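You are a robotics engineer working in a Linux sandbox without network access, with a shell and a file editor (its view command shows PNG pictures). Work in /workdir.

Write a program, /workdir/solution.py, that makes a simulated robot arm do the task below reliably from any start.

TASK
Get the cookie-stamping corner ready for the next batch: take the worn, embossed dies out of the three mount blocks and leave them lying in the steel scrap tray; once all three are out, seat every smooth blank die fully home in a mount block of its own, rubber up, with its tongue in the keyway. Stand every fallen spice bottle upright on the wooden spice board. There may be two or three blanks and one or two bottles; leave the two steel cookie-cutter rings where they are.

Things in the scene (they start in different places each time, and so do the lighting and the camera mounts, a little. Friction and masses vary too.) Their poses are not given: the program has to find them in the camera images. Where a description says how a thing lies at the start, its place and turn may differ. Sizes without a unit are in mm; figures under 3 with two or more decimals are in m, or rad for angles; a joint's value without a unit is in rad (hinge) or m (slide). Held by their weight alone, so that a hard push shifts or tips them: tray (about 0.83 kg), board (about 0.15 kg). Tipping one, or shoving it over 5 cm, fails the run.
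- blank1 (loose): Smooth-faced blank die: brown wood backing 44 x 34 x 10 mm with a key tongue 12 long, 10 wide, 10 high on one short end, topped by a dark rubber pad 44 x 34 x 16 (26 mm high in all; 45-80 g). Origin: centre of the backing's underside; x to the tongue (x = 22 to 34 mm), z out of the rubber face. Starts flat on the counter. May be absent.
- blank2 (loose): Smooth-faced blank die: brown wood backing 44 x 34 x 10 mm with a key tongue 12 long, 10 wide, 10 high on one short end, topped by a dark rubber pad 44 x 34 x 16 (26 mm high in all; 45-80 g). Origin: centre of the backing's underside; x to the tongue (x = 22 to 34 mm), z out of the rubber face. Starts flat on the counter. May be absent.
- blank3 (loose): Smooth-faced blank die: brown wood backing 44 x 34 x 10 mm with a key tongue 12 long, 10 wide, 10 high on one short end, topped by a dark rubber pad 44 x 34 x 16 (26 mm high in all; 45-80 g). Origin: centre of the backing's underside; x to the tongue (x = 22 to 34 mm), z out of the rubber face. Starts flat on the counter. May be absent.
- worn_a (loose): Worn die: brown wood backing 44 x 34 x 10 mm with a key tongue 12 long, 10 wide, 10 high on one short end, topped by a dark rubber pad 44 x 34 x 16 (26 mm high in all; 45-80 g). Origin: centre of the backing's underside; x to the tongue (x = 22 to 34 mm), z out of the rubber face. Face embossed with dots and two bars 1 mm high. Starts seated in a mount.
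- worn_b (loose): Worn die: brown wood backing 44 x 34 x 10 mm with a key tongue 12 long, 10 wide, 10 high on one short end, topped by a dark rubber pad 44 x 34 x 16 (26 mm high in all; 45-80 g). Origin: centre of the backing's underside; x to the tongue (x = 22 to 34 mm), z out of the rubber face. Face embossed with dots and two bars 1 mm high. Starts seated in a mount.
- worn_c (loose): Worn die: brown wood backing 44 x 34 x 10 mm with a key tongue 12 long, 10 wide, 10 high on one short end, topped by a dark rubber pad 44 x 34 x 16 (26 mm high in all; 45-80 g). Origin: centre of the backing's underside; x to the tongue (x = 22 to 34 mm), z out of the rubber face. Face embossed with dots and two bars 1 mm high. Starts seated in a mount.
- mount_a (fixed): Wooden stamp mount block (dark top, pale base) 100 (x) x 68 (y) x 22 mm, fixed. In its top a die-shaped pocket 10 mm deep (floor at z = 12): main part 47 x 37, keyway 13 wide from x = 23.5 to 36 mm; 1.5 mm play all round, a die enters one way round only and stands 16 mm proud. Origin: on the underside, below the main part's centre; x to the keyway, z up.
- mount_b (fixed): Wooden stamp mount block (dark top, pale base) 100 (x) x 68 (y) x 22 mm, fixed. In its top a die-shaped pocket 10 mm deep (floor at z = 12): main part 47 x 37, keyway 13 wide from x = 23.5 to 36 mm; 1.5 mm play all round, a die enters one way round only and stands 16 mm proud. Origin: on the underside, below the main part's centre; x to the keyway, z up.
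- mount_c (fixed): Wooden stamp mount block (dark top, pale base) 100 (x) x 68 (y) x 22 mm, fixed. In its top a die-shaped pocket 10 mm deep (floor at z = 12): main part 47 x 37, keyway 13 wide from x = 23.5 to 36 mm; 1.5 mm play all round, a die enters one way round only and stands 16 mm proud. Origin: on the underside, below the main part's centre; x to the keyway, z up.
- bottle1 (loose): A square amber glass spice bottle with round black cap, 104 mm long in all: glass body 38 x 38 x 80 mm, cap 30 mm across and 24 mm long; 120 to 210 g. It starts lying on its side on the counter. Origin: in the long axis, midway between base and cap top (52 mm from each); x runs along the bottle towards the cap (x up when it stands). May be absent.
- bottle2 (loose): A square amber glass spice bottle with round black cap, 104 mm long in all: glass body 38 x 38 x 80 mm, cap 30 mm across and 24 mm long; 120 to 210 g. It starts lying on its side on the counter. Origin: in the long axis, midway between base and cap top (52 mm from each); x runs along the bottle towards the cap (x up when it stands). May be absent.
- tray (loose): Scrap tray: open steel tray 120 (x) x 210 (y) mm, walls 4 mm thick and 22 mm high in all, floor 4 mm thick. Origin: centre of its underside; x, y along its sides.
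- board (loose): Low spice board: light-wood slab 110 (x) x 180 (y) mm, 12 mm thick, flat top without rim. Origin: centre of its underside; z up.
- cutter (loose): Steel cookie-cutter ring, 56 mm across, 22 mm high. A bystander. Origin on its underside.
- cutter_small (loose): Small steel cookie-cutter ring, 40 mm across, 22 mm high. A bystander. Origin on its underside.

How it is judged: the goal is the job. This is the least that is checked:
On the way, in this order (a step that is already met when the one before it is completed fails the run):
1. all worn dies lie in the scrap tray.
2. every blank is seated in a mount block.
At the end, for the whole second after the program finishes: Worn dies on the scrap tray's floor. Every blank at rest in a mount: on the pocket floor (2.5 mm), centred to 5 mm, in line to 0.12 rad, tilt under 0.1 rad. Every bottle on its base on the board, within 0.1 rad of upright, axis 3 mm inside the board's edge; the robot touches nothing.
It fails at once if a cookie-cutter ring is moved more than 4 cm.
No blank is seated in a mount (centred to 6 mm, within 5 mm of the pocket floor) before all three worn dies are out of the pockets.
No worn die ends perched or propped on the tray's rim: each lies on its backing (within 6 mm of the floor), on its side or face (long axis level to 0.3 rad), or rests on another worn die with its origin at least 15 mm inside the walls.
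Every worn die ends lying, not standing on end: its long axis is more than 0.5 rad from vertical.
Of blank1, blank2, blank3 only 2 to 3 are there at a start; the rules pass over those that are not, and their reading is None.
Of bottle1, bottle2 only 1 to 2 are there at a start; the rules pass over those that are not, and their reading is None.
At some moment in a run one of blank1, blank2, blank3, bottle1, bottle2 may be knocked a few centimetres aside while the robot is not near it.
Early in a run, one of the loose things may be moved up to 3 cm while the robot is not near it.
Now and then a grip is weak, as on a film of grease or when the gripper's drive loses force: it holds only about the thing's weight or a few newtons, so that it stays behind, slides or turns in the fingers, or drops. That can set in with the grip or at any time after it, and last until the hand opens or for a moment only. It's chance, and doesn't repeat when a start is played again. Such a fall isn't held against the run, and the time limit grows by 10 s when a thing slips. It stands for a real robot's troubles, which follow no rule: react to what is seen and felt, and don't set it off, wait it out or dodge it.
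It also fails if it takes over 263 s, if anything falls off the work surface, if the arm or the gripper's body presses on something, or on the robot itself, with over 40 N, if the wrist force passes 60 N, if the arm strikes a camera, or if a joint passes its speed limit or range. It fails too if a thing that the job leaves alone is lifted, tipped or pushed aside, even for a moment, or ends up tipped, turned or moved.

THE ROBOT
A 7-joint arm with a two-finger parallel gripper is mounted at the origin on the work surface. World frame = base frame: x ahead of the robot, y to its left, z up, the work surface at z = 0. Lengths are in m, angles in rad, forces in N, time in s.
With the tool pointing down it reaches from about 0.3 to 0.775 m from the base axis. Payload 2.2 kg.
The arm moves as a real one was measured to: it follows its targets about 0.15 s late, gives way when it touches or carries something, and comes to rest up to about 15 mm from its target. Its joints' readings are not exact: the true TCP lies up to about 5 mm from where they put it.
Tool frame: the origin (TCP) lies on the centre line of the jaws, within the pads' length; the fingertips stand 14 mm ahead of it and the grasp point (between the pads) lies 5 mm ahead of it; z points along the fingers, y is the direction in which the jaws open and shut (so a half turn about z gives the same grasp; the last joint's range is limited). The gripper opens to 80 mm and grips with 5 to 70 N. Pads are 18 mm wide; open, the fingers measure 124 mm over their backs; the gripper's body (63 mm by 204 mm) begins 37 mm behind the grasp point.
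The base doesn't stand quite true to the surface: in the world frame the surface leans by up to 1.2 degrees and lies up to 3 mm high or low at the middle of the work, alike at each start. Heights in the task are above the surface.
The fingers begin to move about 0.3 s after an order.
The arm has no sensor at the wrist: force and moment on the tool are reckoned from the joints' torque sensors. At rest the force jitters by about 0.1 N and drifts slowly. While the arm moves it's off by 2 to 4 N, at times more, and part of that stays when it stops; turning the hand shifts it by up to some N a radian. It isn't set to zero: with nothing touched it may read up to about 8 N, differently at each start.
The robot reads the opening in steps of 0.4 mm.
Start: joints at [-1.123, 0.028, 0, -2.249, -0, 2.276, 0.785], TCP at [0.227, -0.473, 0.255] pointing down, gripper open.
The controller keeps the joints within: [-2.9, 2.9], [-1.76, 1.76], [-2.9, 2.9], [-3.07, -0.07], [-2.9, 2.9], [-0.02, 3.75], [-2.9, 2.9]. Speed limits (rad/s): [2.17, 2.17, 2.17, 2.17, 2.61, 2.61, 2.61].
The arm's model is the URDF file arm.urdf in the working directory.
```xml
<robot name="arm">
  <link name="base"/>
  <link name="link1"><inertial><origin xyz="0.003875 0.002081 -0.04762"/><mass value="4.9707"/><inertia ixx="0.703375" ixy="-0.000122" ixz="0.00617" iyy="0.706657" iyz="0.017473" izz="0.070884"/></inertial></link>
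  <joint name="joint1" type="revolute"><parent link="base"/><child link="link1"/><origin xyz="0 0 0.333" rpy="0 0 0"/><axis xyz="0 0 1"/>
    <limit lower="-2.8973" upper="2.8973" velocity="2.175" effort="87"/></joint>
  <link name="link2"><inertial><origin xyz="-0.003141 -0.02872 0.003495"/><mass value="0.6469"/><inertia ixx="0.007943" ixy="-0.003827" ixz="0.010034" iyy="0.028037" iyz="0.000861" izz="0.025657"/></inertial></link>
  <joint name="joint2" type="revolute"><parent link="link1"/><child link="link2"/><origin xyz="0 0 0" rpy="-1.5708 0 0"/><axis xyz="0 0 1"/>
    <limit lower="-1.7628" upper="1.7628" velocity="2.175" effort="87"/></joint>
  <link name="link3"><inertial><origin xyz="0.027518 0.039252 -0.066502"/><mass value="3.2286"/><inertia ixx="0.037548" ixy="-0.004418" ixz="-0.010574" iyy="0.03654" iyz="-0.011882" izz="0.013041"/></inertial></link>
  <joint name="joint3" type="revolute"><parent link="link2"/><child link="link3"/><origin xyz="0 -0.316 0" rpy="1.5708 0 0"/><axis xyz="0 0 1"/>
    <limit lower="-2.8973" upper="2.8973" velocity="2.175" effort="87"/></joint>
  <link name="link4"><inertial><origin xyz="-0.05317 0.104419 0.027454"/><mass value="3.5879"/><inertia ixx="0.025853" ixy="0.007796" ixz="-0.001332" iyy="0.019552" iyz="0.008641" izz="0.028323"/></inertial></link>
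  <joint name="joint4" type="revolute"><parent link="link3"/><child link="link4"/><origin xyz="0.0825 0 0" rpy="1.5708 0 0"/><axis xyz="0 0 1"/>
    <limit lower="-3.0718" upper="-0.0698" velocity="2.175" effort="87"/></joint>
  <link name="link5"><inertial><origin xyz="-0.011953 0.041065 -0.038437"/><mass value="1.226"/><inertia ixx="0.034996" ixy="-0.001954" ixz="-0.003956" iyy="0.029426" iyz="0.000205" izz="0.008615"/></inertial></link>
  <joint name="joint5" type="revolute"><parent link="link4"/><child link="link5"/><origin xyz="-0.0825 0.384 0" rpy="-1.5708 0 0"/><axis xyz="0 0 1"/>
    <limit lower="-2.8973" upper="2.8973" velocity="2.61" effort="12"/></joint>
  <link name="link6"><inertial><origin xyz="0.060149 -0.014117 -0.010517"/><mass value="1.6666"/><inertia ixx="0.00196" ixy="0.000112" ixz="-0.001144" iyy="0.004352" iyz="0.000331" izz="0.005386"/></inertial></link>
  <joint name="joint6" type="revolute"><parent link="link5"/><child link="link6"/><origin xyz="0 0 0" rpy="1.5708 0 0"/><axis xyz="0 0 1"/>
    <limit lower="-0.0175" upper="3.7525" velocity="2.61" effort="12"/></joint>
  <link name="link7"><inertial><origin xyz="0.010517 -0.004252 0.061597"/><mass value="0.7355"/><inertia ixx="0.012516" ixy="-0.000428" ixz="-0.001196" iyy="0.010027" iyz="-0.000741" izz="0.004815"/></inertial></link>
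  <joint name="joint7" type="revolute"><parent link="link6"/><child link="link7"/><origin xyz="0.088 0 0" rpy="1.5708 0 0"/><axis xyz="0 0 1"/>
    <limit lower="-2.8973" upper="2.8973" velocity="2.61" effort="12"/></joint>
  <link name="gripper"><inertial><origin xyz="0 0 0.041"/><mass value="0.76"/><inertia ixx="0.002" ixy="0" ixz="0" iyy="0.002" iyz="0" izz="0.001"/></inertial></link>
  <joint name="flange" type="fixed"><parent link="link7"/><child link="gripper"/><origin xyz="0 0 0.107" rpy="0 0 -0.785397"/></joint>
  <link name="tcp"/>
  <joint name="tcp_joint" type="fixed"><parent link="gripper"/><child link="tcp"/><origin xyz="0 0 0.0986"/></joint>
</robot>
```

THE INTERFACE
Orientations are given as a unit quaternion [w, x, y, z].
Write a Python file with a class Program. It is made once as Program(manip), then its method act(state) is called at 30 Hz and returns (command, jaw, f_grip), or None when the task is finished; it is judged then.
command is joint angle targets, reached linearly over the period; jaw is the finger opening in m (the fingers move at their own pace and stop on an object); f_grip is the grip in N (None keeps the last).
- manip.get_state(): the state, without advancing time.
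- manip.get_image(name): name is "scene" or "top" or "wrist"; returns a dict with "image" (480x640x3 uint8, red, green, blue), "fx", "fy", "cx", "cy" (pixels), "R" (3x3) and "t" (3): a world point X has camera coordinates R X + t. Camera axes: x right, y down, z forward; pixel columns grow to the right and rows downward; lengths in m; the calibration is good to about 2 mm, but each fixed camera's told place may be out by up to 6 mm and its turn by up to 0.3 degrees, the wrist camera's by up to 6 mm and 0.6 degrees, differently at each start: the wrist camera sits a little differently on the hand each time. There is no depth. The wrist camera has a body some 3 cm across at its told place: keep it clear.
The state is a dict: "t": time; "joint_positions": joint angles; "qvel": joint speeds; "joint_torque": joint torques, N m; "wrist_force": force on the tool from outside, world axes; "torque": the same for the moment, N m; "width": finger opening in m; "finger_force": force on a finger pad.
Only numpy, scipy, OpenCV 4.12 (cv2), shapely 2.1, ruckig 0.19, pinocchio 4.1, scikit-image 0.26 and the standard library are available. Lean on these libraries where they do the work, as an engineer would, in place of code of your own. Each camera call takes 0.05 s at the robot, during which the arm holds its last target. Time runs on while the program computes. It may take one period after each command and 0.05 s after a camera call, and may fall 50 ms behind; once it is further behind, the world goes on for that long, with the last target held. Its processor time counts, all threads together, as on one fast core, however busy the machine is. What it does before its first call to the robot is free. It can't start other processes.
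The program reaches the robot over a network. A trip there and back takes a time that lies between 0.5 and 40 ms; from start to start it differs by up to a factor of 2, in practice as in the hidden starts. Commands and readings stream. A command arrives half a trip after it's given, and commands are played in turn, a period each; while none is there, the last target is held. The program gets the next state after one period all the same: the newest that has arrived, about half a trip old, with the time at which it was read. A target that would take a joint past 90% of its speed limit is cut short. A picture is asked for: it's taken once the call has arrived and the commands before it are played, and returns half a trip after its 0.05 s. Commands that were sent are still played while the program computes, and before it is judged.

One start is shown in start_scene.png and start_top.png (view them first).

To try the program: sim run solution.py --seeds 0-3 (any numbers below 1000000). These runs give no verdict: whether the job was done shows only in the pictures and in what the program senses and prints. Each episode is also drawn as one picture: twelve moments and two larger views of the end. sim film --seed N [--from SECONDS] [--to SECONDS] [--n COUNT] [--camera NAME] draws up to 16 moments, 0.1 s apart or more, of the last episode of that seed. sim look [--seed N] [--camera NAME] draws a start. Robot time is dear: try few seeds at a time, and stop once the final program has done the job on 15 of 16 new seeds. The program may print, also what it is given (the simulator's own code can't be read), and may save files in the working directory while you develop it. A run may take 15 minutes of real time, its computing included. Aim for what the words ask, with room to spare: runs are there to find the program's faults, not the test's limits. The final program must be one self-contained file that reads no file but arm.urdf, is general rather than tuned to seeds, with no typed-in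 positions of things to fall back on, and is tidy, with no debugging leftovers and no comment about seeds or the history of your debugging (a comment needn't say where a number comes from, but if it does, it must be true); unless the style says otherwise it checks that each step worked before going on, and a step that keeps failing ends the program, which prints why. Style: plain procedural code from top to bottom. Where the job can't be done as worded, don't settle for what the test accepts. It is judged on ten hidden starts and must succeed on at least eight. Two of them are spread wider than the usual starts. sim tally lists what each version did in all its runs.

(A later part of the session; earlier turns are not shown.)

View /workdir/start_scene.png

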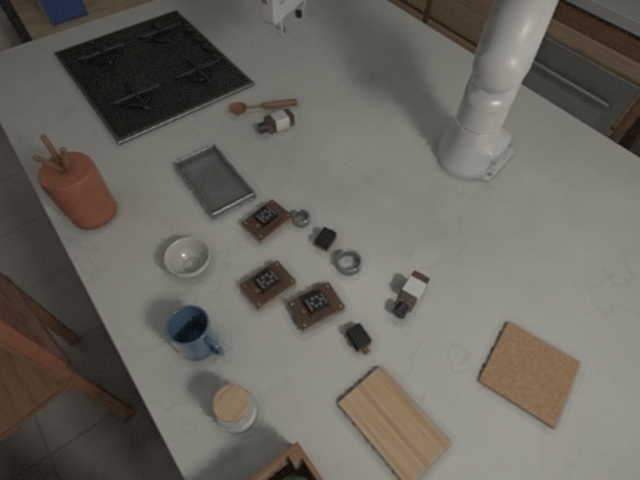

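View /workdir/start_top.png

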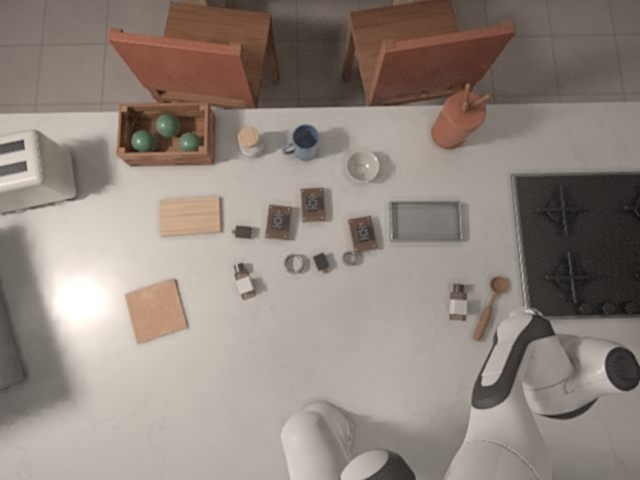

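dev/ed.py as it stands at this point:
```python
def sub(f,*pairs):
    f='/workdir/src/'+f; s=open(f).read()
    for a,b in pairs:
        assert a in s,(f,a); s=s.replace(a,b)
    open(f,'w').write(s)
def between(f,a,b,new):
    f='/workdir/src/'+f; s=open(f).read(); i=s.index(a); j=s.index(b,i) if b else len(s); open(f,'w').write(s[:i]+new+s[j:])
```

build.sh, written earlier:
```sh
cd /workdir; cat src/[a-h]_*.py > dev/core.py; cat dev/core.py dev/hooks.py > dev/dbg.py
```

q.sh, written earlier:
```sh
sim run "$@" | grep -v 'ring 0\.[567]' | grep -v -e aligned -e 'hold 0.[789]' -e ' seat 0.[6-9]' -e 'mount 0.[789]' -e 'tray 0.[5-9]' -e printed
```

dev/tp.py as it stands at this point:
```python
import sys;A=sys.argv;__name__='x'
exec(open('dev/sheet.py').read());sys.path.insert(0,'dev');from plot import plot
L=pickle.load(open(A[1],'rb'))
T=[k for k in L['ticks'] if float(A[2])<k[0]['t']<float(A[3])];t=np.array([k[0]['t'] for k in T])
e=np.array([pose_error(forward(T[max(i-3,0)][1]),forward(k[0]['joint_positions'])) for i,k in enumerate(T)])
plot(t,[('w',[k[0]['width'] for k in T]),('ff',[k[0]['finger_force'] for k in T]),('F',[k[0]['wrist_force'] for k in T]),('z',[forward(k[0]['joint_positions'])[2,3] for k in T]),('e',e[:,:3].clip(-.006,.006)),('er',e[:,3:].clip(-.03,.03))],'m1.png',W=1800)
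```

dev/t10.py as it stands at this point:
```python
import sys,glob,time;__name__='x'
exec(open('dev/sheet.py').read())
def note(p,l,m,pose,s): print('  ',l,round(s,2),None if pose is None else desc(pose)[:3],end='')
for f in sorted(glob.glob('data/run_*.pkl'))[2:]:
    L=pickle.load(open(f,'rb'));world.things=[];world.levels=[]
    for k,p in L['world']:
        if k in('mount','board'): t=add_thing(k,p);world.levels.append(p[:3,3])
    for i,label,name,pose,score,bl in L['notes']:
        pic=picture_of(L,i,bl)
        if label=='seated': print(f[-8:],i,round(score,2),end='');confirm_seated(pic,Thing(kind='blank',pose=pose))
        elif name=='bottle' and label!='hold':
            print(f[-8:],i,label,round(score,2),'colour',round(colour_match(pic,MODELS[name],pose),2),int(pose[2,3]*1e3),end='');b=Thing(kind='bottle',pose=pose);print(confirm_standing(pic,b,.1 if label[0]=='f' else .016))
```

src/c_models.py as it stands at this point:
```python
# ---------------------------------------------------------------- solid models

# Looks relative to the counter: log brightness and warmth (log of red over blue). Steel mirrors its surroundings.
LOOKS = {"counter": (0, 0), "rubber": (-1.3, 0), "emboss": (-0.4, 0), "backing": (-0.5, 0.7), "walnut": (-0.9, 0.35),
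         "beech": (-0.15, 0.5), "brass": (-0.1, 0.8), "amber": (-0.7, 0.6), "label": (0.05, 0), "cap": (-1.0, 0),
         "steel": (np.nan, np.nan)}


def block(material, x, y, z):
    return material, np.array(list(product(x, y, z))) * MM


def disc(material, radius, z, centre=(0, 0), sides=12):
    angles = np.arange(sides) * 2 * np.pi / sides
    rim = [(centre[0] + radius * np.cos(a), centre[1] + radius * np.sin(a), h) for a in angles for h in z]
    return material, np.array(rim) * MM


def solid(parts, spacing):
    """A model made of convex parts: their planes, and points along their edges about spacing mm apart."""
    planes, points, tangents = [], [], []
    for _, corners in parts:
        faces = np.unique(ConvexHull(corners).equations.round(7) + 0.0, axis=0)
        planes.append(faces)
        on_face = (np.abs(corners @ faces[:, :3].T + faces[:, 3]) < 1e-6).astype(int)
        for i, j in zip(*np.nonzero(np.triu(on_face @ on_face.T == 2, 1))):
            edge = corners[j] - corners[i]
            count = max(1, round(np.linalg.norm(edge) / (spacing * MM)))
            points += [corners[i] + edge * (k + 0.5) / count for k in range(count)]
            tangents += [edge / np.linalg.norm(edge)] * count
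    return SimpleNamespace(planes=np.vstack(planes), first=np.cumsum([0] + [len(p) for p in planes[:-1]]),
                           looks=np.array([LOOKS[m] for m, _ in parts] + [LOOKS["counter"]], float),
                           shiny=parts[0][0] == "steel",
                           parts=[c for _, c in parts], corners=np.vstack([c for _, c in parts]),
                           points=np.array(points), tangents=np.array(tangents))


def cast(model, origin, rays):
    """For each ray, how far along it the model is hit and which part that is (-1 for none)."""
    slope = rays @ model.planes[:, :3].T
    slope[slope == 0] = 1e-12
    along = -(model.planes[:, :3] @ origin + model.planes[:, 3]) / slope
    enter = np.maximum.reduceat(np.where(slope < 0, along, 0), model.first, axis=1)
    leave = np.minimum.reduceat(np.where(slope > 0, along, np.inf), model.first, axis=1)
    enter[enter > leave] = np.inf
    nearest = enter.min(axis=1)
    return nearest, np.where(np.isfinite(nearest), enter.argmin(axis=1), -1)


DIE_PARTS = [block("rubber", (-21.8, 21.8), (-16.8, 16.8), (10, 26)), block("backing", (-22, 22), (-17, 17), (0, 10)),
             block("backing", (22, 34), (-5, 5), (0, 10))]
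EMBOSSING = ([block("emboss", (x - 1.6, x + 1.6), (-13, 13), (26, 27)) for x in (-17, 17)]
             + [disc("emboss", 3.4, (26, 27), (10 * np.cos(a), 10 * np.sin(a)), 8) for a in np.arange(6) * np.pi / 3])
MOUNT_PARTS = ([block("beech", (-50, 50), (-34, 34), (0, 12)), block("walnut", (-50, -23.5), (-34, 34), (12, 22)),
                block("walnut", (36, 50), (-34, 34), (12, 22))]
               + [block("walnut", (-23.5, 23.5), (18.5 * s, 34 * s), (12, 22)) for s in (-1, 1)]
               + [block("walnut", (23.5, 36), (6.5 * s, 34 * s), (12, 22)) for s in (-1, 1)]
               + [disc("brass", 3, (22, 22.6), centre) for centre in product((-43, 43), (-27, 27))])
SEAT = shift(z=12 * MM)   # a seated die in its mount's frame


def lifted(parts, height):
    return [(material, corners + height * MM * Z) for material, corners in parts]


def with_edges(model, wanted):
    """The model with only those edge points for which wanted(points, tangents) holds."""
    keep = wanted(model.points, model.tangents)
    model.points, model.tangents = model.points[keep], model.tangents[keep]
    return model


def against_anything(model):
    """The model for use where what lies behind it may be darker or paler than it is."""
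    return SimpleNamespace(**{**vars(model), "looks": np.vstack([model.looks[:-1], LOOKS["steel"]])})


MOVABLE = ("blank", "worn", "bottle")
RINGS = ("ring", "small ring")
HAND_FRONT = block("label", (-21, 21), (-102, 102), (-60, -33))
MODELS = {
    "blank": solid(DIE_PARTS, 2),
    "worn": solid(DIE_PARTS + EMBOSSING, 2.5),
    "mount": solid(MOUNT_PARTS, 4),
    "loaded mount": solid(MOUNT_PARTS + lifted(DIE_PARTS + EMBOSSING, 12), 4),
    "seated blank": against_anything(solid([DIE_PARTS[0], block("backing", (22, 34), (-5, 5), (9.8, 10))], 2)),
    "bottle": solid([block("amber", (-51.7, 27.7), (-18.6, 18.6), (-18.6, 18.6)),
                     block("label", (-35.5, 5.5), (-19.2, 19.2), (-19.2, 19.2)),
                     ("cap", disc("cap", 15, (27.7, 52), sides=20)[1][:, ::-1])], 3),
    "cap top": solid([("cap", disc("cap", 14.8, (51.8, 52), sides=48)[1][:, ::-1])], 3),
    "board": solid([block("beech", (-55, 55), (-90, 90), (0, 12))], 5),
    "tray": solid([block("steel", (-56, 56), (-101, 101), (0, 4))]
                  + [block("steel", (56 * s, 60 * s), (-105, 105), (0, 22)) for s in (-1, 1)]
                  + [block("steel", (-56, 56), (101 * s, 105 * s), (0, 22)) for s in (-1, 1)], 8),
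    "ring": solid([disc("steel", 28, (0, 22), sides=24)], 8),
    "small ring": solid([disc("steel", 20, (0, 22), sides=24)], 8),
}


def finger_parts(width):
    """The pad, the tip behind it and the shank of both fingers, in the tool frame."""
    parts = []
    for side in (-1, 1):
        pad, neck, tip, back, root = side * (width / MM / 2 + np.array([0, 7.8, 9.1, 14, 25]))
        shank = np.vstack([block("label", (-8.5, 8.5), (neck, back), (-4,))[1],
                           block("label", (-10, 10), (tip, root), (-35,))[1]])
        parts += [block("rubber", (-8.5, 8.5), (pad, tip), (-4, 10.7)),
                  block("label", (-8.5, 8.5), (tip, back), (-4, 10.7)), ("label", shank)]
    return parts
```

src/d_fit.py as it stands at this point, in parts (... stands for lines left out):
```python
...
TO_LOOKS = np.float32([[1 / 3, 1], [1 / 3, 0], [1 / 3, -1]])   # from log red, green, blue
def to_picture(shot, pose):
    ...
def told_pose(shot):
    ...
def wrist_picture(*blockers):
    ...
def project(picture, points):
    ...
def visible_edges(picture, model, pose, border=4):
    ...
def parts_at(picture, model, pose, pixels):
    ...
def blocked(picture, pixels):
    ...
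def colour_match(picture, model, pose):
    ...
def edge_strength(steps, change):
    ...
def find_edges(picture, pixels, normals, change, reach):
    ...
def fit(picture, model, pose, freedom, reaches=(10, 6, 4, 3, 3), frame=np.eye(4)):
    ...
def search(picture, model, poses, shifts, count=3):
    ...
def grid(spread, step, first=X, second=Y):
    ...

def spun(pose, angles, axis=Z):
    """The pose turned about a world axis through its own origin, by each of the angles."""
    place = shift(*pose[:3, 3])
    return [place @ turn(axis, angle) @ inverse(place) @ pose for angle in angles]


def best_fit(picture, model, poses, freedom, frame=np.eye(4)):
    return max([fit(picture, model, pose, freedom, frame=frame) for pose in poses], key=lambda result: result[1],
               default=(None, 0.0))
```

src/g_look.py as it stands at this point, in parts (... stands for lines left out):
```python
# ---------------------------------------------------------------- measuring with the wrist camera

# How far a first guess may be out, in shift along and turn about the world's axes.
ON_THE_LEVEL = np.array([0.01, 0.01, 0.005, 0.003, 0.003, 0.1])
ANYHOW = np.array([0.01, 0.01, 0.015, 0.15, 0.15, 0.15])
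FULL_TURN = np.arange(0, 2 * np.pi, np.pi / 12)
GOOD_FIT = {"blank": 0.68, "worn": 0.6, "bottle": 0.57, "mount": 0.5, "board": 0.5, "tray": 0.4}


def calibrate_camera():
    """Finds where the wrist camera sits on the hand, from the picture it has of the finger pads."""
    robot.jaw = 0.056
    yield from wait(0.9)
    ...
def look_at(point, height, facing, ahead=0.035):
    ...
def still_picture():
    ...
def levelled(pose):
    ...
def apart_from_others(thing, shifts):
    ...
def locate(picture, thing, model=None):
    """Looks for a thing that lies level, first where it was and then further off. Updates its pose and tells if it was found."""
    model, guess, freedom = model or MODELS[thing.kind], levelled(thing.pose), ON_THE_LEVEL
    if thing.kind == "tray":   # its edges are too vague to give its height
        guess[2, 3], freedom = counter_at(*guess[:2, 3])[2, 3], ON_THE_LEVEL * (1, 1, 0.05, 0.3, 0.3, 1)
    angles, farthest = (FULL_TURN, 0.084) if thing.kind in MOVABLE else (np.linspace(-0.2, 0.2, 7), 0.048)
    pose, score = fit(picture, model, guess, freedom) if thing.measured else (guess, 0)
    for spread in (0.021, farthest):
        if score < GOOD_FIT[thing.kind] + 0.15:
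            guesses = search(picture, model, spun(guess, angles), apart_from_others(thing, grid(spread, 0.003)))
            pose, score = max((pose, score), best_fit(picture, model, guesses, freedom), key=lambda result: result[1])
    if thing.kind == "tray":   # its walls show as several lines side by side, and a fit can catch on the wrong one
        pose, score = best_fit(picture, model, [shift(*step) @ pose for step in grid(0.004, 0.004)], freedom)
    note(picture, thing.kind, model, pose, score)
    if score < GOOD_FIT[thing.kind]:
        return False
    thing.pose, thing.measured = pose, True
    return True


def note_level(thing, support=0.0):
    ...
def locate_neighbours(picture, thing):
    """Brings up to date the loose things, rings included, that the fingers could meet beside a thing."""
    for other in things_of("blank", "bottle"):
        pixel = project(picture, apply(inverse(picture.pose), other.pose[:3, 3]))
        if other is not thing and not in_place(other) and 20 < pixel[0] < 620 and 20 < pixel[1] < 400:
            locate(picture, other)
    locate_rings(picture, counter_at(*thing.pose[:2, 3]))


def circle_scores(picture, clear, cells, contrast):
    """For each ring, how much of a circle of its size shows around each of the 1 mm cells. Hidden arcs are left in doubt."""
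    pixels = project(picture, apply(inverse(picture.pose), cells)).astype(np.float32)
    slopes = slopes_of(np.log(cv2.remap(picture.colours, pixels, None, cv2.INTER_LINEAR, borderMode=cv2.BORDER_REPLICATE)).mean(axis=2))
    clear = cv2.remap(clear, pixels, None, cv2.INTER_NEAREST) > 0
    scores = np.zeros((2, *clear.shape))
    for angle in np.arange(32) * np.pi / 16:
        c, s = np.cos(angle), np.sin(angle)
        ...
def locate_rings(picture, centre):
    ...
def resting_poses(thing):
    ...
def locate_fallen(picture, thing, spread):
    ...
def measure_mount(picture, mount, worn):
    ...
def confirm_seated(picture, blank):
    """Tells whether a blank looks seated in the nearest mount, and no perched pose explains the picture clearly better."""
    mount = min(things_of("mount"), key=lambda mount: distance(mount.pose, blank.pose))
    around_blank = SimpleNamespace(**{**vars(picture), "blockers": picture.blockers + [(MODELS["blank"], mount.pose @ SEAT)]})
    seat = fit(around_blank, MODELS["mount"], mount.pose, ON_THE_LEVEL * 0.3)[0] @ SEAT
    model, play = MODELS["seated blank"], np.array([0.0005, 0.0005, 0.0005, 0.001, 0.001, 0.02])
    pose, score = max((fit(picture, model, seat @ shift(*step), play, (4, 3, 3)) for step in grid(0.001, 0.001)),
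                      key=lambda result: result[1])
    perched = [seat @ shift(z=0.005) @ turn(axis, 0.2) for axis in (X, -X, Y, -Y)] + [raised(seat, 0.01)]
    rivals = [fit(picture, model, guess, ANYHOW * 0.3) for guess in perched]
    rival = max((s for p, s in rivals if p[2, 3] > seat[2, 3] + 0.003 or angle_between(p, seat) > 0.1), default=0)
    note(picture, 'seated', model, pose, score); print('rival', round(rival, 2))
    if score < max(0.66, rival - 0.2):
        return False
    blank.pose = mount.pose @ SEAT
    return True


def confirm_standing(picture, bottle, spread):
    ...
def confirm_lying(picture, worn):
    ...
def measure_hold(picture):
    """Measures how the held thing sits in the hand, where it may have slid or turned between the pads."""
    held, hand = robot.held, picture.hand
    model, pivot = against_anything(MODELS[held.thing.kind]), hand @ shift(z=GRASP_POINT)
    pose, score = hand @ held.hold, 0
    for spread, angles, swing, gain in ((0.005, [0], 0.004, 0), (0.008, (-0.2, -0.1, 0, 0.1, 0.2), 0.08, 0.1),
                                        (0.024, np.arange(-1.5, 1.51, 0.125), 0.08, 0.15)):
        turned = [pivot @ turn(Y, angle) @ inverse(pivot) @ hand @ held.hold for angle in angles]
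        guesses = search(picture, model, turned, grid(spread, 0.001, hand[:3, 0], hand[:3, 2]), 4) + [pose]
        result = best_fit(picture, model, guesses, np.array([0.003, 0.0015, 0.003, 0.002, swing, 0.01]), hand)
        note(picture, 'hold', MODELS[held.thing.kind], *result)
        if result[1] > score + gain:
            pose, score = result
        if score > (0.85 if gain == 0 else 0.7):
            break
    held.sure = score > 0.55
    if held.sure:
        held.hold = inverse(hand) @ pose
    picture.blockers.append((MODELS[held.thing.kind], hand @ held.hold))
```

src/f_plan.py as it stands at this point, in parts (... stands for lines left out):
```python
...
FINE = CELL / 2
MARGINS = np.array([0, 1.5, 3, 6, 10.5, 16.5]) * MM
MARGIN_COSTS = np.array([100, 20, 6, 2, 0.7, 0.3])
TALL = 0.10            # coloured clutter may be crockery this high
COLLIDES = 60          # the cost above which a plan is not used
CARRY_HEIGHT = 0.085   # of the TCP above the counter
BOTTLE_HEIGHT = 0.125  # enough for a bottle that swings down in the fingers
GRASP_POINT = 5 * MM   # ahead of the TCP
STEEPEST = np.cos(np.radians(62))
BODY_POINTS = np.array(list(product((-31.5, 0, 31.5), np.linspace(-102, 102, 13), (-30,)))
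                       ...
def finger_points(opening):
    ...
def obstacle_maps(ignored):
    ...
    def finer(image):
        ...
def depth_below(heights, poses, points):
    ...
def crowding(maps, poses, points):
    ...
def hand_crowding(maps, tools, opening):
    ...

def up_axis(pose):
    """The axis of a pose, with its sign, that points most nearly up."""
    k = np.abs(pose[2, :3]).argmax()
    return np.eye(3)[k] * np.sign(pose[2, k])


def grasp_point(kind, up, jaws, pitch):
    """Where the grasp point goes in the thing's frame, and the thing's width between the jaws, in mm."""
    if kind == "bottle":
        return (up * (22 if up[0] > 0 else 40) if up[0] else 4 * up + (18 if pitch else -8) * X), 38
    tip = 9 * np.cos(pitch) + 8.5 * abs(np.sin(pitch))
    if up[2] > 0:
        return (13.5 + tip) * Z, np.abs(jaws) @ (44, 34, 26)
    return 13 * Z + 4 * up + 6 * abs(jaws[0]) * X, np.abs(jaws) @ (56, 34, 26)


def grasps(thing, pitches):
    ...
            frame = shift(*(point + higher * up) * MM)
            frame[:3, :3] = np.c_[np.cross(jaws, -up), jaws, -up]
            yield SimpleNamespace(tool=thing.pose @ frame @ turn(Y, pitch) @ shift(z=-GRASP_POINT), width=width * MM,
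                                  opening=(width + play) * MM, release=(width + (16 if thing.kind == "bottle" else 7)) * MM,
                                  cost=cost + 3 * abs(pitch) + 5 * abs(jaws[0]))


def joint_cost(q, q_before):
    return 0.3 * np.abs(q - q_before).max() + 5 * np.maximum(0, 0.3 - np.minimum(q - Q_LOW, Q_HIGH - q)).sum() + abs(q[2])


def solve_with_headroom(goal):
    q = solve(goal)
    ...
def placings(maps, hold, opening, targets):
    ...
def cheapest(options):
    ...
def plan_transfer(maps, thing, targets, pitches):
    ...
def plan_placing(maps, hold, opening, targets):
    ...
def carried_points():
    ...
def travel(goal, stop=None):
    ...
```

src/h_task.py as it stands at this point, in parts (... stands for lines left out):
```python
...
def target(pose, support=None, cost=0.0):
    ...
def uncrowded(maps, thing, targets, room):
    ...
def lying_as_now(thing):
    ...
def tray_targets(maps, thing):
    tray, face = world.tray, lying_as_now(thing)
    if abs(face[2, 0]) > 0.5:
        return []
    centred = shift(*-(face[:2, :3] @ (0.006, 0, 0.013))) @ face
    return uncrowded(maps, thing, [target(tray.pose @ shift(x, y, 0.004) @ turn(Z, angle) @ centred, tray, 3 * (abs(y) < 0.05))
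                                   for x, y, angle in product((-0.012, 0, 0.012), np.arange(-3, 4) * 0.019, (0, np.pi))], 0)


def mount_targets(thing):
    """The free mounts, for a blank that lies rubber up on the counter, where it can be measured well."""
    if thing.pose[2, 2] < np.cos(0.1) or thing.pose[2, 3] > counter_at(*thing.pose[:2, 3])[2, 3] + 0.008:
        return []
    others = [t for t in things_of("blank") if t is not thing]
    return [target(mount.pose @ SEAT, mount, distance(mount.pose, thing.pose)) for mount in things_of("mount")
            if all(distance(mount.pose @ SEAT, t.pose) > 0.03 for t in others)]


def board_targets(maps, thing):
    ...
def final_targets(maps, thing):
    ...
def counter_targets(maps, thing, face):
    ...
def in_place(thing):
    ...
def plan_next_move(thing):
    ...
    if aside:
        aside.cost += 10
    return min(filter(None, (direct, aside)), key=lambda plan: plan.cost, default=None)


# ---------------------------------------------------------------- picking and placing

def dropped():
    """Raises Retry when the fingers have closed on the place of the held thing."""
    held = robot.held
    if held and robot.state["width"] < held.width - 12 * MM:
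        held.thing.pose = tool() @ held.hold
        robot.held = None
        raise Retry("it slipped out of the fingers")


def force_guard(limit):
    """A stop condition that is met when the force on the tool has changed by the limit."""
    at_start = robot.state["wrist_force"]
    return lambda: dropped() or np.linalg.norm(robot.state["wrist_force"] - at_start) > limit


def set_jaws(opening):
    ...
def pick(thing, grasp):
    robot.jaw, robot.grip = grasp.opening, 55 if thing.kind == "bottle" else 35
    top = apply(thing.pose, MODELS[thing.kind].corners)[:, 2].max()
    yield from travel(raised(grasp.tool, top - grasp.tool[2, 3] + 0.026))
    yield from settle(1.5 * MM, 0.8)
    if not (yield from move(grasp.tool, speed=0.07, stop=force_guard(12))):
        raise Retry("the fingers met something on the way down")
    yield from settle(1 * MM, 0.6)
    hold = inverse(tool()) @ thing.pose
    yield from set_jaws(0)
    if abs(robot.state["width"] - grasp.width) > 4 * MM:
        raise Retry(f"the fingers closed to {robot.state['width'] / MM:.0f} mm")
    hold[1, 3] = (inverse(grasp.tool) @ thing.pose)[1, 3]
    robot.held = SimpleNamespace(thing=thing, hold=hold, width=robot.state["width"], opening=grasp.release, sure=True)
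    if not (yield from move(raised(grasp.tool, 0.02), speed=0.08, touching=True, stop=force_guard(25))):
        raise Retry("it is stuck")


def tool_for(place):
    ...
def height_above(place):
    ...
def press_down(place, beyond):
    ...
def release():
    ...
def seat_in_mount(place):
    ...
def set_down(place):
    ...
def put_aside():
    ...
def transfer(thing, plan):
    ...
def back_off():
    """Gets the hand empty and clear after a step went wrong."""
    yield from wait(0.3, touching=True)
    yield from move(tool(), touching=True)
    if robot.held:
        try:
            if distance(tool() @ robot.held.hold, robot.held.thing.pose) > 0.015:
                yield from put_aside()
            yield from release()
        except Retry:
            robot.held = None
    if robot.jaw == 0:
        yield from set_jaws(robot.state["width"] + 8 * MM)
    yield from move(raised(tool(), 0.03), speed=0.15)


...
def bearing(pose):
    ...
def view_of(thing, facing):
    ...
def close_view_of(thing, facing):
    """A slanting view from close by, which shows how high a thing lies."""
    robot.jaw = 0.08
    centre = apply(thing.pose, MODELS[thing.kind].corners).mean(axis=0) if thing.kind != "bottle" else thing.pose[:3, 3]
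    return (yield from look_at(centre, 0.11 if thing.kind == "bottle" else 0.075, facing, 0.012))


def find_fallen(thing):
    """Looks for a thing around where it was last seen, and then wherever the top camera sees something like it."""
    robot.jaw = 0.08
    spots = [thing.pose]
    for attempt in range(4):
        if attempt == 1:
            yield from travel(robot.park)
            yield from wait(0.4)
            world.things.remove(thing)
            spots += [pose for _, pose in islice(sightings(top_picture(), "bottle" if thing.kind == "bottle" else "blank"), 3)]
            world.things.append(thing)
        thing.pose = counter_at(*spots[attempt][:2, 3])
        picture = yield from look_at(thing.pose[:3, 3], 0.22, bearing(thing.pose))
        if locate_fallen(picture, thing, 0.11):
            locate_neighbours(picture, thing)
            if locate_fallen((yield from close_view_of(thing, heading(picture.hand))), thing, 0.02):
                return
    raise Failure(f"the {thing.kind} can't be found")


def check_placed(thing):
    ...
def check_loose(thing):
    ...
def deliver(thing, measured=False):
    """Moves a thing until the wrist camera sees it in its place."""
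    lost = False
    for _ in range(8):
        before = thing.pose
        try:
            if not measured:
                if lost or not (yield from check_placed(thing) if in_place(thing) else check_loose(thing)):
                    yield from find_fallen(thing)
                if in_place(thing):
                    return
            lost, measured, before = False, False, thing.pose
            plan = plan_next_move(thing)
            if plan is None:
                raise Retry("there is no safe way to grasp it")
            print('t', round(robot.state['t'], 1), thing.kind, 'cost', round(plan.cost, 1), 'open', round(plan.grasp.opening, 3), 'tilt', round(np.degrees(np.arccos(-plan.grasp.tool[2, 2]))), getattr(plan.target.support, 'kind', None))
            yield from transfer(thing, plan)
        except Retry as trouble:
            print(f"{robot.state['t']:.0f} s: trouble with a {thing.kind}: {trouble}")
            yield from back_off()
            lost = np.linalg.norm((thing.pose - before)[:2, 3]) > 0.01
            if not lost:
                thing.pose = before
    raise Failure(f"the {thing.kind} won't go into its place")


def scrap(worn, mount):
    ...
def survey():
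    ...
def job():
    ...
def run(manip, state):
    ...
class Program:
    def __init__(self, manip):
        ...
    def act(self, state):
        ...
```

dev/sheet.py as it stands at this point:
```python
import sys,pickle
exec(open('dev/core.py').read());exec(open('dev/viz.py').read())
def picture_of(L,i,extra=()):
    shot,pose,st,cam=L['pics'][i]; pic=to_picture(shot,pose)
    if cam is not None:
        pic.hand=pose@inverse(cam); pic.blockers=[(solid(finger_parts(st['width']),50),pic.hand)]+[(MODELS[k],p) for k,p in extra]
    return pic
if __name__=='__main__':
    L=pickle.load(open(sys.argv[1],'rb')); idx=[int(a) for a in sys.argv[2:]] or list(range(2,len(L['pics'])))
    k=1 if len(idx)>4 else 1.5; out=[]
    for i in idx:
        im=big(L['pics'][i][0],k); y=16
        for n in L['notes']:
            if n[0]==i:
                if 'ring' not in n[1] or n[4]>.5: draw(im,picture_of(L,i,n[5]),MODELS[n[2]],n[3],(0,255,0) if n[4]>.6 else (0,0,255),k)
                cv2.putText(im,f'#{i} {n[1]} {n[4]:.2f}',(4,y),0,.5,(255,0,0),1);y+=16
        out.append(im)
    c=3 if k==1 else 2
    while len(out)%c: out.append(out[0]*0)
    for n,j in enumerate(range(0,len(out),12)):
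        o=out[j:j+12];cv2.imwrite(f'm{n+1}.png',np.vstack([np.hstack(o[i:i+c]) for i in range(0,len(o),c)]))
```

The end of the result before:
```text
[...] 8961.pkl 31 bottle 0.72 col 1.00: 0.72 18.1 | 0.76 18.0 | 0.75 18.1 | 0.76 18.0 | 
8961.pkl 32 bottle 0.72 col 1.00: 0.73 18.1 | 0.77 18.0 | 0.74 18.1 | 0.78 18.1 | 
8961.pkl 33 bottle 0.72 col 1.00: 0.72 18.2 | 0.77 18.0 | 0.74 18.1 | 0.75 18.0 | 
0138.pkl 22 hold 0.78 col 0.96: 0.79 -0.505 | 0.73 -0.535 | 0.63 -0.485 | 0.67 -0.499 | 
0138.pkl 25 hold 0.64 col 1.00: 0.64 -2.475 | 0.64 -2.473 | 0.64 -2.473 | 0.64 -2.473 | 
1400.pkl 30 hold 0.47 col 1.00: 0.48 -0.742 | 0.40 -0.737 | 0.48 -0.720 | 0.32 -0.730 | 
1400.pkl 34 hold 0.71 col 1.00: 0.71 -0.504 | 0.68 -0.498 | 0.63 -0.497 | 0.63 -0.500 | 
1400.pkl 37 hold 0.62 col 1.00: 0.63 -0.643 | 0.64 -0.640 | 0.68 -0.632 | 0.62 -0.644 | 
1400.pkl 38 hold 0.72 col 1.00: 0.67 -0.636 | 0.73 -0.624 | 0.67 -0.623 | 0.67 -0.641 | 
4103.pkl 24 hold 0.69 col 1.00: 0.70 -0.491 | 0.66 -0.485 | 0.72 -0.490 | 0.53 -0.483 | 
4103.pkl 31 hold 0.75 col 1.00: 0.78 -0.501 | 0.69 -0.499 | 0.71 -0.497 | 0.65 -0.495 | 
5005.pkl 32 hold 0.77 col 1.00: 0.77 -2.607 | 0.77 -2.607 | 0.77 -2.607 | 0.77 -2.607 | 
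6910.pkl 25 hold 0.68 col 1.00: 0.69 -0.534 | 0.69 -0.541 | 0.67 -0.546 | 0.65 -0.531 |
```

```bash
cd /workdir; cat > dev/t12.py <<'EOF'
import sys,glob,time;__name__='x'
exec(open('dev/sheet.py').read())
D=[]
for f in sorted(glob.glob('data/run_*.pkl'))[2:]:
    L=pickle.load(open(f,'rb'));n=0
    for i,label,name,pose,score,bl in L['notes']:
        if label=='bottle' and score>.6 and pose[2,3]<.03 and n<3:
            n+=1;D.append((picture_of(L,i,bl),pose,np.mean([p[2,3] for k,p in L['world'] if k=='mount'])))
def mk(x): return solid([block("amber", (x[0], x[1]), (-x[2], x[2]), (-x[2], x[2])),block("label", (x[3], x[4]), (-x[5], x[5]), (-x[5], x[5])),("cap",disc("cap", x[6], (x[1], x[7]), sides=24)[1][:, ::-1])],3)
def ev(x):
    m=mk(x);R=[fit(p,m,q,ON_THE_LEVEL,(4,3,3)) for p,q,g in D];z=np.mean([r[0][2,3]-d[2] for r,d in zip(R,D)])*1e3;s=np.mean([r[1] for r in R]);return s-.02*abs(z-18.5),s,z
x=np.array([-51.7,27.7,18.6,-35.5,5.5,19.2,14.9,52]);b=ev(x);print(b)
for st in(.6,.6,.3,.3):
    for k in range(8):
        for d in(st,-st):
            y=x.copy();y[k]+=d;c=ev(y)
            if c[0]>b[0]+.002:x,b=y,c
    print(x,b)
EOF
python dev/t12.py
```

```text
(np.float64(0.7579638016842395), np.float64(0.7847577677352375), np.float64(17.160301697450098))
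[-52.3  27.1  18.6 -34.9   5.5  19.2  14.3  51.4] (np.float64(0.9182822077985179), np.float64(0.9327487668306313), np.float64(17.776672048394325))
[-51.7  27.1  18.6 -34.3   5.5  19.2  14.3  51.4] (np.float64(0.9392764563019051), np.float64(0.947803050346328), np.float64(18.92632970222114))
[-51.7  27.1  18.6 -34.3   5.5  19.5  14.3  51.4] (np.float64(0.9427689443221589), np.float64(0.9482984506216731), np.float64(18.77647531497571))
[-51.7  27.1  18.6 -34.3   5.5  19.5  14.3  51.4] (np.float64(0.9427689443221589), np.float64(0.9482984506216731), np.float64(18.77647531497571))
```

```bash
cd /workdir/dev; python - <<'EOF'
from ed import *
sub('c_models.py',("(-51.7, 27.7)","(-51.7, 27.1)"),("(-35.5, 5.5), (-19.2, 19.2), (-19.2, 19.2)","(-34.3, 5.5), (-19.4, 19.4), (-19.4, 19.4)"),('15, (27.7, 52), sides=20','14.4, (27.1, 51.5), sides=24'),("14.8, (51.8, 52)","14.6, (51.4, 51.6)"))
sub('d_fit.py',("< 1.5))","< reach / 2))"),("def best_fit(picture, model, poses, freedom, frame=np.eye(4)):","def best_fit(picture, model, poses, freedom, **options):"),("freedom, frame=frame)","freedom, **options)"))
sub('g_look.py',("swing, 0.01]), hand)","swing, 0.01]), frame=hand, reaches=reaches)"),
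("    pose, score = hand @ held.hold, 0\n","    reaches = (14, 8, 5, 5) if held.thing.kind == \"bottle\" else (10, 6, 4, 3, 3)   # the cap is very close, and not quite round\n    pose, score = hand @ held.hold, 0\n"),
('''    pose, score = max((fit(picture, model, seat @ shift(*step), play, (4, 3, 3)) for step in grid(0.001, 0.001)),
                      key=lambda result: result[1])''','''    pose, score = best_fit(picture, model, [seat @ shift(*step) for step in grid(0.001, 0.001)], play, reaches=(4, 3, 3))'''),
('"bottle": 0.57','"bottle": 0.62'),
('''    for other in things_of("blank", "bottle"):
        pixel = project(picture, apply(inverse(picture.pose), other.pose[:3, 3]))
        if other is not thing and not in_place(other) and 20 < pixel[0] < 620 and 20 < pixel[1] < 400:
            locate(picture, other)
''','''    for other in things_of("blank", "bottle"):
        if other is thing or in_place(other) or distance(other.pose, thing.pose) > 0.18:
            continue
        model = MODELS[other.kind]
        pose, score = fit(picture, model, other.pose, ON_THE_LEVEL)
        if score < 0.8:
            offset = (thing.pose - other.pose)[:3, 3] * (1, 1, 0)
            shifts = apart_from_others(other, grid(0.096, 0.003) + offset)
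            shifts = shifts[np.linalg.norm(shifts, axis=1) < KNOCK] - offset
            guesses = search(picture, model, spun(shift(*offset) @ other.pose, FULL_TURN), shifts) if len(shifts) else []
            pose, score = best_fit(picture, model, guesses, ON_THE_LEVEL)
        note(picture, 'neighbour ' + other.kind, model, pose, score)
        if score > 0.75:
            other.pose = pose
'''),("(FULL_TURN, 0.084)","(FULL_TURN, KNOCK)"),("FULL_TURN = np","KNOCK = 0.09   # the farthest a thing is looked for after it has been knocked aside\nFULL_TURN = np"))
between('f_plan.py','def grasp_point','def joint_cost','''def grasp_points(kind, up, jaws, pitch):
    """Choices of (grasp point in the thing's frame, the thing's width between the jaws, cost), in mm."""
    if kind == "bottle":
        if up[0]:
            return [(up * (22 if up[0] > 0 else 40), 38, 0)]
        if pitch:
            return [(4 * up + 18 * X, 38, 0)]
        return [(height * up + x * X, 38, 0.1 * abs(x + 8) + 0.3 * (height - 4)) for height, x in product((4, 16), (-8, 17, -38))]
    if up[2] > 0:
        middle, width = (13.5 + 9 * np.cos(pitch) + 8.5 * abs(np.sin(pitch))) * Z, np.abs(jaws) @ (44, 34, 26)
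    else:
        middle, width = 13 * Z + 4 * up + 6 * abs(jaws[0]) * X, np.abs(jaws) @ (56, 34, 26)
    steps = [(0 * X, 0), (4 * up, 6)] + [(x * X, 4) for x in (-12, 12) if not (pitch or jaws[0] or up[0])]
    return [(middle + step, width, cost + 5 * abs(jaws[0])) for step, cost in steps]


def grasps(thing, pitches):
    """Ways to grasp a thing from above, with the jaws level and the hand pitched about them."""
    up = up_axis(thing.pose)
    for jaws, pitch in product(np.vstack([np.eye(3), -np.eye(3)]), np.radians(pitches)):
        if jaws @ up or (thing.kind == "bottle" and jaws[0]):
            continue
        for (point, width, cost), (play, tight) in product(grasp_points(thing.kind, up, jaws, pitch), ((14, 0), (7, 1.5))):
            frame = shift(*point * MM)
            frame[:3, :3] = np.c_[np.cross(jaws, -up), jaws, -up]
            yield SimpleNamespace(tool=thing.pose @ frame @ turn(Y, pitch) @ shift(z=-GRASP_POINT), width=width * MM,
                                  opening=(width + play) * MM, release=(width + (16 if thing.kind == "bottle" else 7)) * MM,
                                  cost=cost + tight + 3 * abs(pitch))


''')
between('h_task.py','    return uncrowded(maps, thing, [target(tray','def mount_targets','''    spots = product((-0.028, -0.012, 0, 0.012, 0.028), np.arange(-3, 4) * 0.019, range(4))
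    return uncrowded(maps, thing, [target(tray.pose @ shift(x, y, 0.004) @ turn(Z, k * np.pi / 2) @ centred, tray,
                                          3 * (abs(y) < 0.05) + 6 * (k % 2)) for x, y, k in spots], 0)


''')
between('h_task.py','def dropped','def force_guard','''def dropped():
    """Keeps track of where the held thing was last felt, and raises Retry once the fingers have closed on nothing."""
    held = robot.held
    if held and robot.state["width"] < held.width - 12 * MM:
        robot.held = None
        raise Retry("it slipped out of the fingers")
    if held and robot.state["finger_force"] > 0.1 and robot.state["width"] > held.width - 2 * MM:
        held.thing.pose = tool() @ held.hold


''')
sub('h_task.py',("def find_fallen(thing):","def find_fallen(thing, origin):"),
('"""Looks for a thing around where it was last seen, and then wherever the top camera sees something like it."""','"""Looks for a thing around its last known place, wherever the top camera sees something like it, and where it came from."""'),
("    for attempt in range(4):\n        if attempt == 1:","    spots = [thing.pose, origin] if distance(thing.pose, origin) > 0.06 else [thing.pose]\n    nearby = len(spots)\n    for attempt in range(nearby + 3):\n        if attempt == nearby:"),("    spots = [thing.pose]\n    spots","    spots"),
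("0.22, bearing(thing.pose))","0.22, bearing(thing.pose), 0.01)"),("yield from find_fallen(thing)","yield from find_fallen(thing, before)"),
("""    for _ in range(8):
        before = thing.pose
""","""    for _ in range(8):
"""),("    lost = False\n    for","    lost, before = False, thing.pose\n    for"),
("""            if not lost:
                thing.pose = before
""","""            if not lost:
                thing.pose = before
"""),
("if distance(tool() @ robot.held.hold, robot.held.thing.pose) > 0.015:","if distance(tool(), robot.held.taken_at) > 0.015:"),("opening=grasp.release, sure=True)","opening=grasp.release, sure=True,\n                                 taken_at=tool())"),
("""            if plan is None:
                raise Retry("there is no safe way to grasp it")""","""            if plan is None:
                lost = True
                continue"""),
)
sub('h_task.py',("around its last known place, wherever the top camera sees something like it, and where it came from.","where it was last felt, where it came from, and wherever the top camera sees something like it."))
EOF
cd ..; sed -i "s/solid(finger_parts(st\['width'\]),50)/solid(finger_parts(st['width'])+[HAND_FRONT],50)/" dev/sheet.py; sh dev/build.sh;python dev/t10.py | grep -v False | grep standing | cut -c1-100|head -20; sh dev/q.sh dev/drop.py --seeds 8-10
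```

```text
4103.pkl 25 bottle 0.48 colour 0.43 64   standing 0.76 [ 699.4 -214.    65.1]True
4103.pkl 26 fallen bottle 0.83 colour 1 62   standing 0.87 [ 699.9 -212.9   65. ]True
4103.pkl 27 fallen bottle 0.83 colour 1 62   standing 0.91 [ 699.8 -212.2   65.6]True
4103.pkl 32 bottle 0.63 colour 0.88 62   standing 0.85 [ 657.3 -261.4   66.3]True
4103.pkl 33 fallen bottle 0.82 colour 1 62   standing 0.93 [ 657.9 -260.8   65.2]True
4103.pkl 34 fallen bottle 0.8 colour 1 62   standing 0.86 [ 657.7 -259.9   65.5]True
6910.pkl 26 placed 0.24 colour 0.36 56   standing 0.93 [585.1 422.1  61.9]True
6910.pkl 26 fallen bottle 0.47 colour 0.98 62   standing 0.93 [585.1 422.1  61.9]True
6910.pkl 27 fallen bottle 0.84 colour 1 59   standing 0.93 [585.3 421.7  60.9]True
6910.pkl 28 fallen bottle 0.75 colour 1 58   standing 0.91 [585.2 422.1  62.9]True
0138.pkl 23 placed 0.61 colour 1 60   standing 0.88 [ 631.9 -174.7   65.4]True
0138.pkl 23 fallen bottle 0.63 colour 1 62   standing 0.88 [ 631.9 -174.7   65.3]True
0138.pkl 26 placed 0.65 colour 1 61   standing 0.91 [ 606.1 -273.    67.3]True
0138.pkl 26 fallen bottle 0.81 colour 1 60   standing 0.9 [ 606.1 -273.    67.2]True
5005.pkl 33 placed 0.37 colour 0.06 67   standing 0.9 [ 470.1 -404.2   67.8]True
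5005.pkl 33 fallen bottle 0.42 colour 0.0 64   standing 0.89 [ 470.2 -404.2   68.1]True
5005.pkl 34 fallen bottle 0.75 colour 1 65   standing 0.9 [ 470.1 -404.5   68. ]True
5005.pkl 35 fallen bottle 0.44 colour 0.0 63   standing 0.94 [ 470.6 -404.1   68.1]True
seed 8: ran (85.04 s, 30.02 s of it while the program computed)
  peaks (forces smoothed over 0.04 s; joint_speed as a share of its limit): {'wrist_N': 10.06, 'joint_speed': 0.59}
    found ['mount', 'mount', 'mount', 'board', 'bottle', 'blank', 'blank', 'tray']
    t 6.2 worn cost 1.1 open 0.048 tilt 0 tray
    INJECT worn 11.9
    13 s: trouble with a worn: it slipped out of the fingers
        #4 fallen worn 0.93 [678.5 267.2  31.1]
        #5 fallen worn 0.58 [693.9 267.3  33. ]
    t 19.7 worn cost 0.4 open 0.04 tilt 2 tray
    25 s: trouble with a worn: the fingers closed to 0 mm
        #6 worn 0.63 [692.6 264.3  27.9]
    t 27.8 worn cost 1.3 open 0.04 tilt 0 tray
    36 s: trouble with a worn: the fingers closed to 0 mm
        #7 worn 0.52 [680.4 268.1  28.9]
        #8 fallen worn 0.94 [681.2 258.9  26.2]
        #9 fallen worn 0.57 [692.6 258.9  35. ]
    t 47.7 worn cost 0.5 open 0.04 tilt 6 tray
    53 s: trouble with a worn: the fingers closed to 0 mm
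        #10 worn 0.48 [695.  257.4  36.4]
        #11 fallen worn 0.94 [682.1 259.   27.4]
        #12 fallen worn 0.52 [693.6 258.8  35.8]
        #14 fallen worn 0.48 [ 464.3 -110.7   30.9]
        #15 fallen worn 0.46 [ 429.3 -520.    40.9]
        #16 fallen worn 0.64 [495.   80.8  51.6]
        #16 neighbour blank 1.00 [462.3 -25.9  -3. ]
        #16 ring 0.99 [555.   23.8   5. ]
        #17 fallen worn 0.40 [496.9  89.1  46.5]
    giving up after 82 s: the worn can't be found
    saved data/run_227024115.pkl cam [0.0021 0.0024 0.0016]
seed 9: ran (52.63 s, 18.67 s of it while the program computed)
  peaks (forces smoothed over 0.04 s; joint_speed as a share of its limit): {'wrist_N': 6.42, 'joint_speed': 0.63}
        #2 blank 0.24 [ 422.9 -156.    -2.3]
    found ['mount', 'mount', 'mount', 'board', 'bottle', 'bottle', 'blank', 'blank', 'tray']
    t 7.9 worn cost 1.1 open 0.048 tilt 0 tray
    set 1.3 [-4.8  0.7  1.8]
        #6 placed 0.92 [ 544.3 -295.9    4.2]
    t 20.7 worn cost 2.6 open 0.048 tilt 0 tray
    INJECT worn 24.5
    25 s: trouble with a worn: it slipped out of the fingers
        #8 worn 0.46 [700.3 -76.5  16.3]
        #9 fallen worn 0.71 [700.3 -85.6  17. ]
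        #10 fallen worn 0.43 [ 699.6 -107.    41.6]
        #12 fallen worn 0.47 [526.6 -43.1  44.5]
        #13 fallen worn 0.41 [581.6 159.   40.8]
        #14 fallen worn 0.48 [ 249.3 -464.    45.4]
    giving up after 48 s: the worn can't be found
    saved data/run_226999090.pkl cam [ 0.0012 -0.0022  0.0021]
seed 10: ran (178.66 s, 18.6 s of it while the program computed)
  peaks (forces smoothed over 0.04 s; joint_speed as a share of its limit): {'wrist_N': 6.97, 'joint_speed': 0.75}
        #2 bottle 0.40 [605.9 126.2  18.5]
    found ['mount', 'mount', 'mount', 'board', 'bottle', 'blank', 'blank', 'blank', 'tray']
    t 8.5 worn cost 1.1 open 0.048 tilt 0 tray
    set -2.7 [0.9 4.9 6.1]
        #6 placed 0.84 [ 560.3 -430.6    5.6]
    t 23.1 worn cost 1.1 open 0.048 tilt 0 tray
    INJECT worn 28.6
    27 s: trouble with a worn: it slipped out of the fingers
        #8 worn 0.73 [643.4  -5.7  10.3]
        #8 ring 0.80 [546.4  56.3   2.3]
    t 29.9 worn cost 2.4 open 0.048 tilt 20 tray
    set 0.0 [-0.3  6.4  9.1]
        #11 placed 0.88 [ 546.9 -318.1    4.5]
    t 43.4 worn cost 9.4 open 0.058 tilt 0 tray
    set 1.1 [1.7 8.2 9.7]
        #15 placed 0.95 [ 557.4 -375.5    6.7]
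        #16 blank 0.93 [494.5  36.   -1.3]
        #17 blank 0.87 [494.3  34.8  -1.6]
        #17 neighbour bottle 0.86 [407.3 183.2  15.9]
        #17 neighbour blank 0.18 [544.8 129.9   1.2]
        #17 ring 0.99 [5.383e+02 6.480e+01 4.000e-01]
    t 59.1 blank cost 6.5 open 0.058 tilt 0 mount
    pressed -0.9 [0.5 7.8 7.5]
        #19 seated 0.85 [ 596.9 -171.4   12.3]
    rival 0.87
        #20 blank 0.97 [549.1 156.3  -2.5]
        #20 neighbour bottle 0.15 [485.6 182.4  13.4]
        #20 ring 0.92 [ 5.381e+02  6.430e+01 -4.000e-01]
    t 77.5 blank cost 0.2 open 0.048 tilt 1 mount
    INJECT blank 83.0
    84 s: trouble with a blank: it slipped out of the fingers
        #21 fallen blank 0.98 [653.9 119.7  18.3]
        #22 fallen blank 0.95 [652.9 121.6  19.1]
    t 92.4 blank cost 12.2 open 0.048 tilt 2 None
    set -1.2 [0.8 6.6 8.7]
        #24 blank 0.87 [400.2 -46.2  -3. ]
        #24 neighbour blank 1.00 [ 4.027e+02 -2.058e+02  2.000e-01]
    t 107.4 blank cost 0.4 open 0.048 tilt 1 mount
    pressed -0.1 [3.6 8.5 8.4]
        #26 seated 0.91 [684.5 118.2  10.7]
    rival 0.74
        #27 blank 0.96 [ 400.  -205.6    0.4]
    t 122.1 blank cost 0.9 open 0.048 tilt 1 mount
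    pressed -1.2 [4.  9.4 5.5]
        #29 seated 0.96 [643.1  -6.6  11.5]
    rival 0.91
        #30 board 1.00 [603.2 397.1  -2.3]
        #31 bottle 0.86 [409.7 184.7  17.6]
    t 141.1 bottle cost 1.8 open 0.052 tilt 29 board
    INJECT bottle 148.3
        #32 hold 0.50 [-2.8 -0.8 -0.9  0.   0.   2.1]
        #32 hold 0.56 [  1.9  -0.6   6.1  -0.6 194.6  -1.6]
        #32 hold 0.61 [ 4.700e+00 -9.000e-01  8.000e+00  2.000e-01  3.127e+02 -1.300e+00]
    the bottle doesn't sit well in the hand, putting it aside
        #33 bottle 0.38 [434.9 306.1  34.4]
        #34 standing 0.00 [393.4 198.1  54.3]
        #34 fallen bottle 0.99 [438.7 298.6  16.8]
        #35 standing 0.18 [458.7 319.9  47.5]
        #35 fallen bottle 0.95 [437.1 300.1  16.3]
    t 163.5 bottle cost 5.9 open 0.052 tilt 31 board
    set -1.5 [2.5 7.6 5.5]
        #37 standing 0.86 [606.  398.6  59.6]
    done after 177 s
    saved data/run_227099861.pkl cam [ 0.0046  0.0037 -0.002 ]
seed 8 drawn, picture: /workdir/pics/film_14_8.png
seed 9 drawn, picture: /workdir/pics/film_14_9.png
seed 10 drawn, picture: /workdir/pics/film_14_10.png
3 run
```

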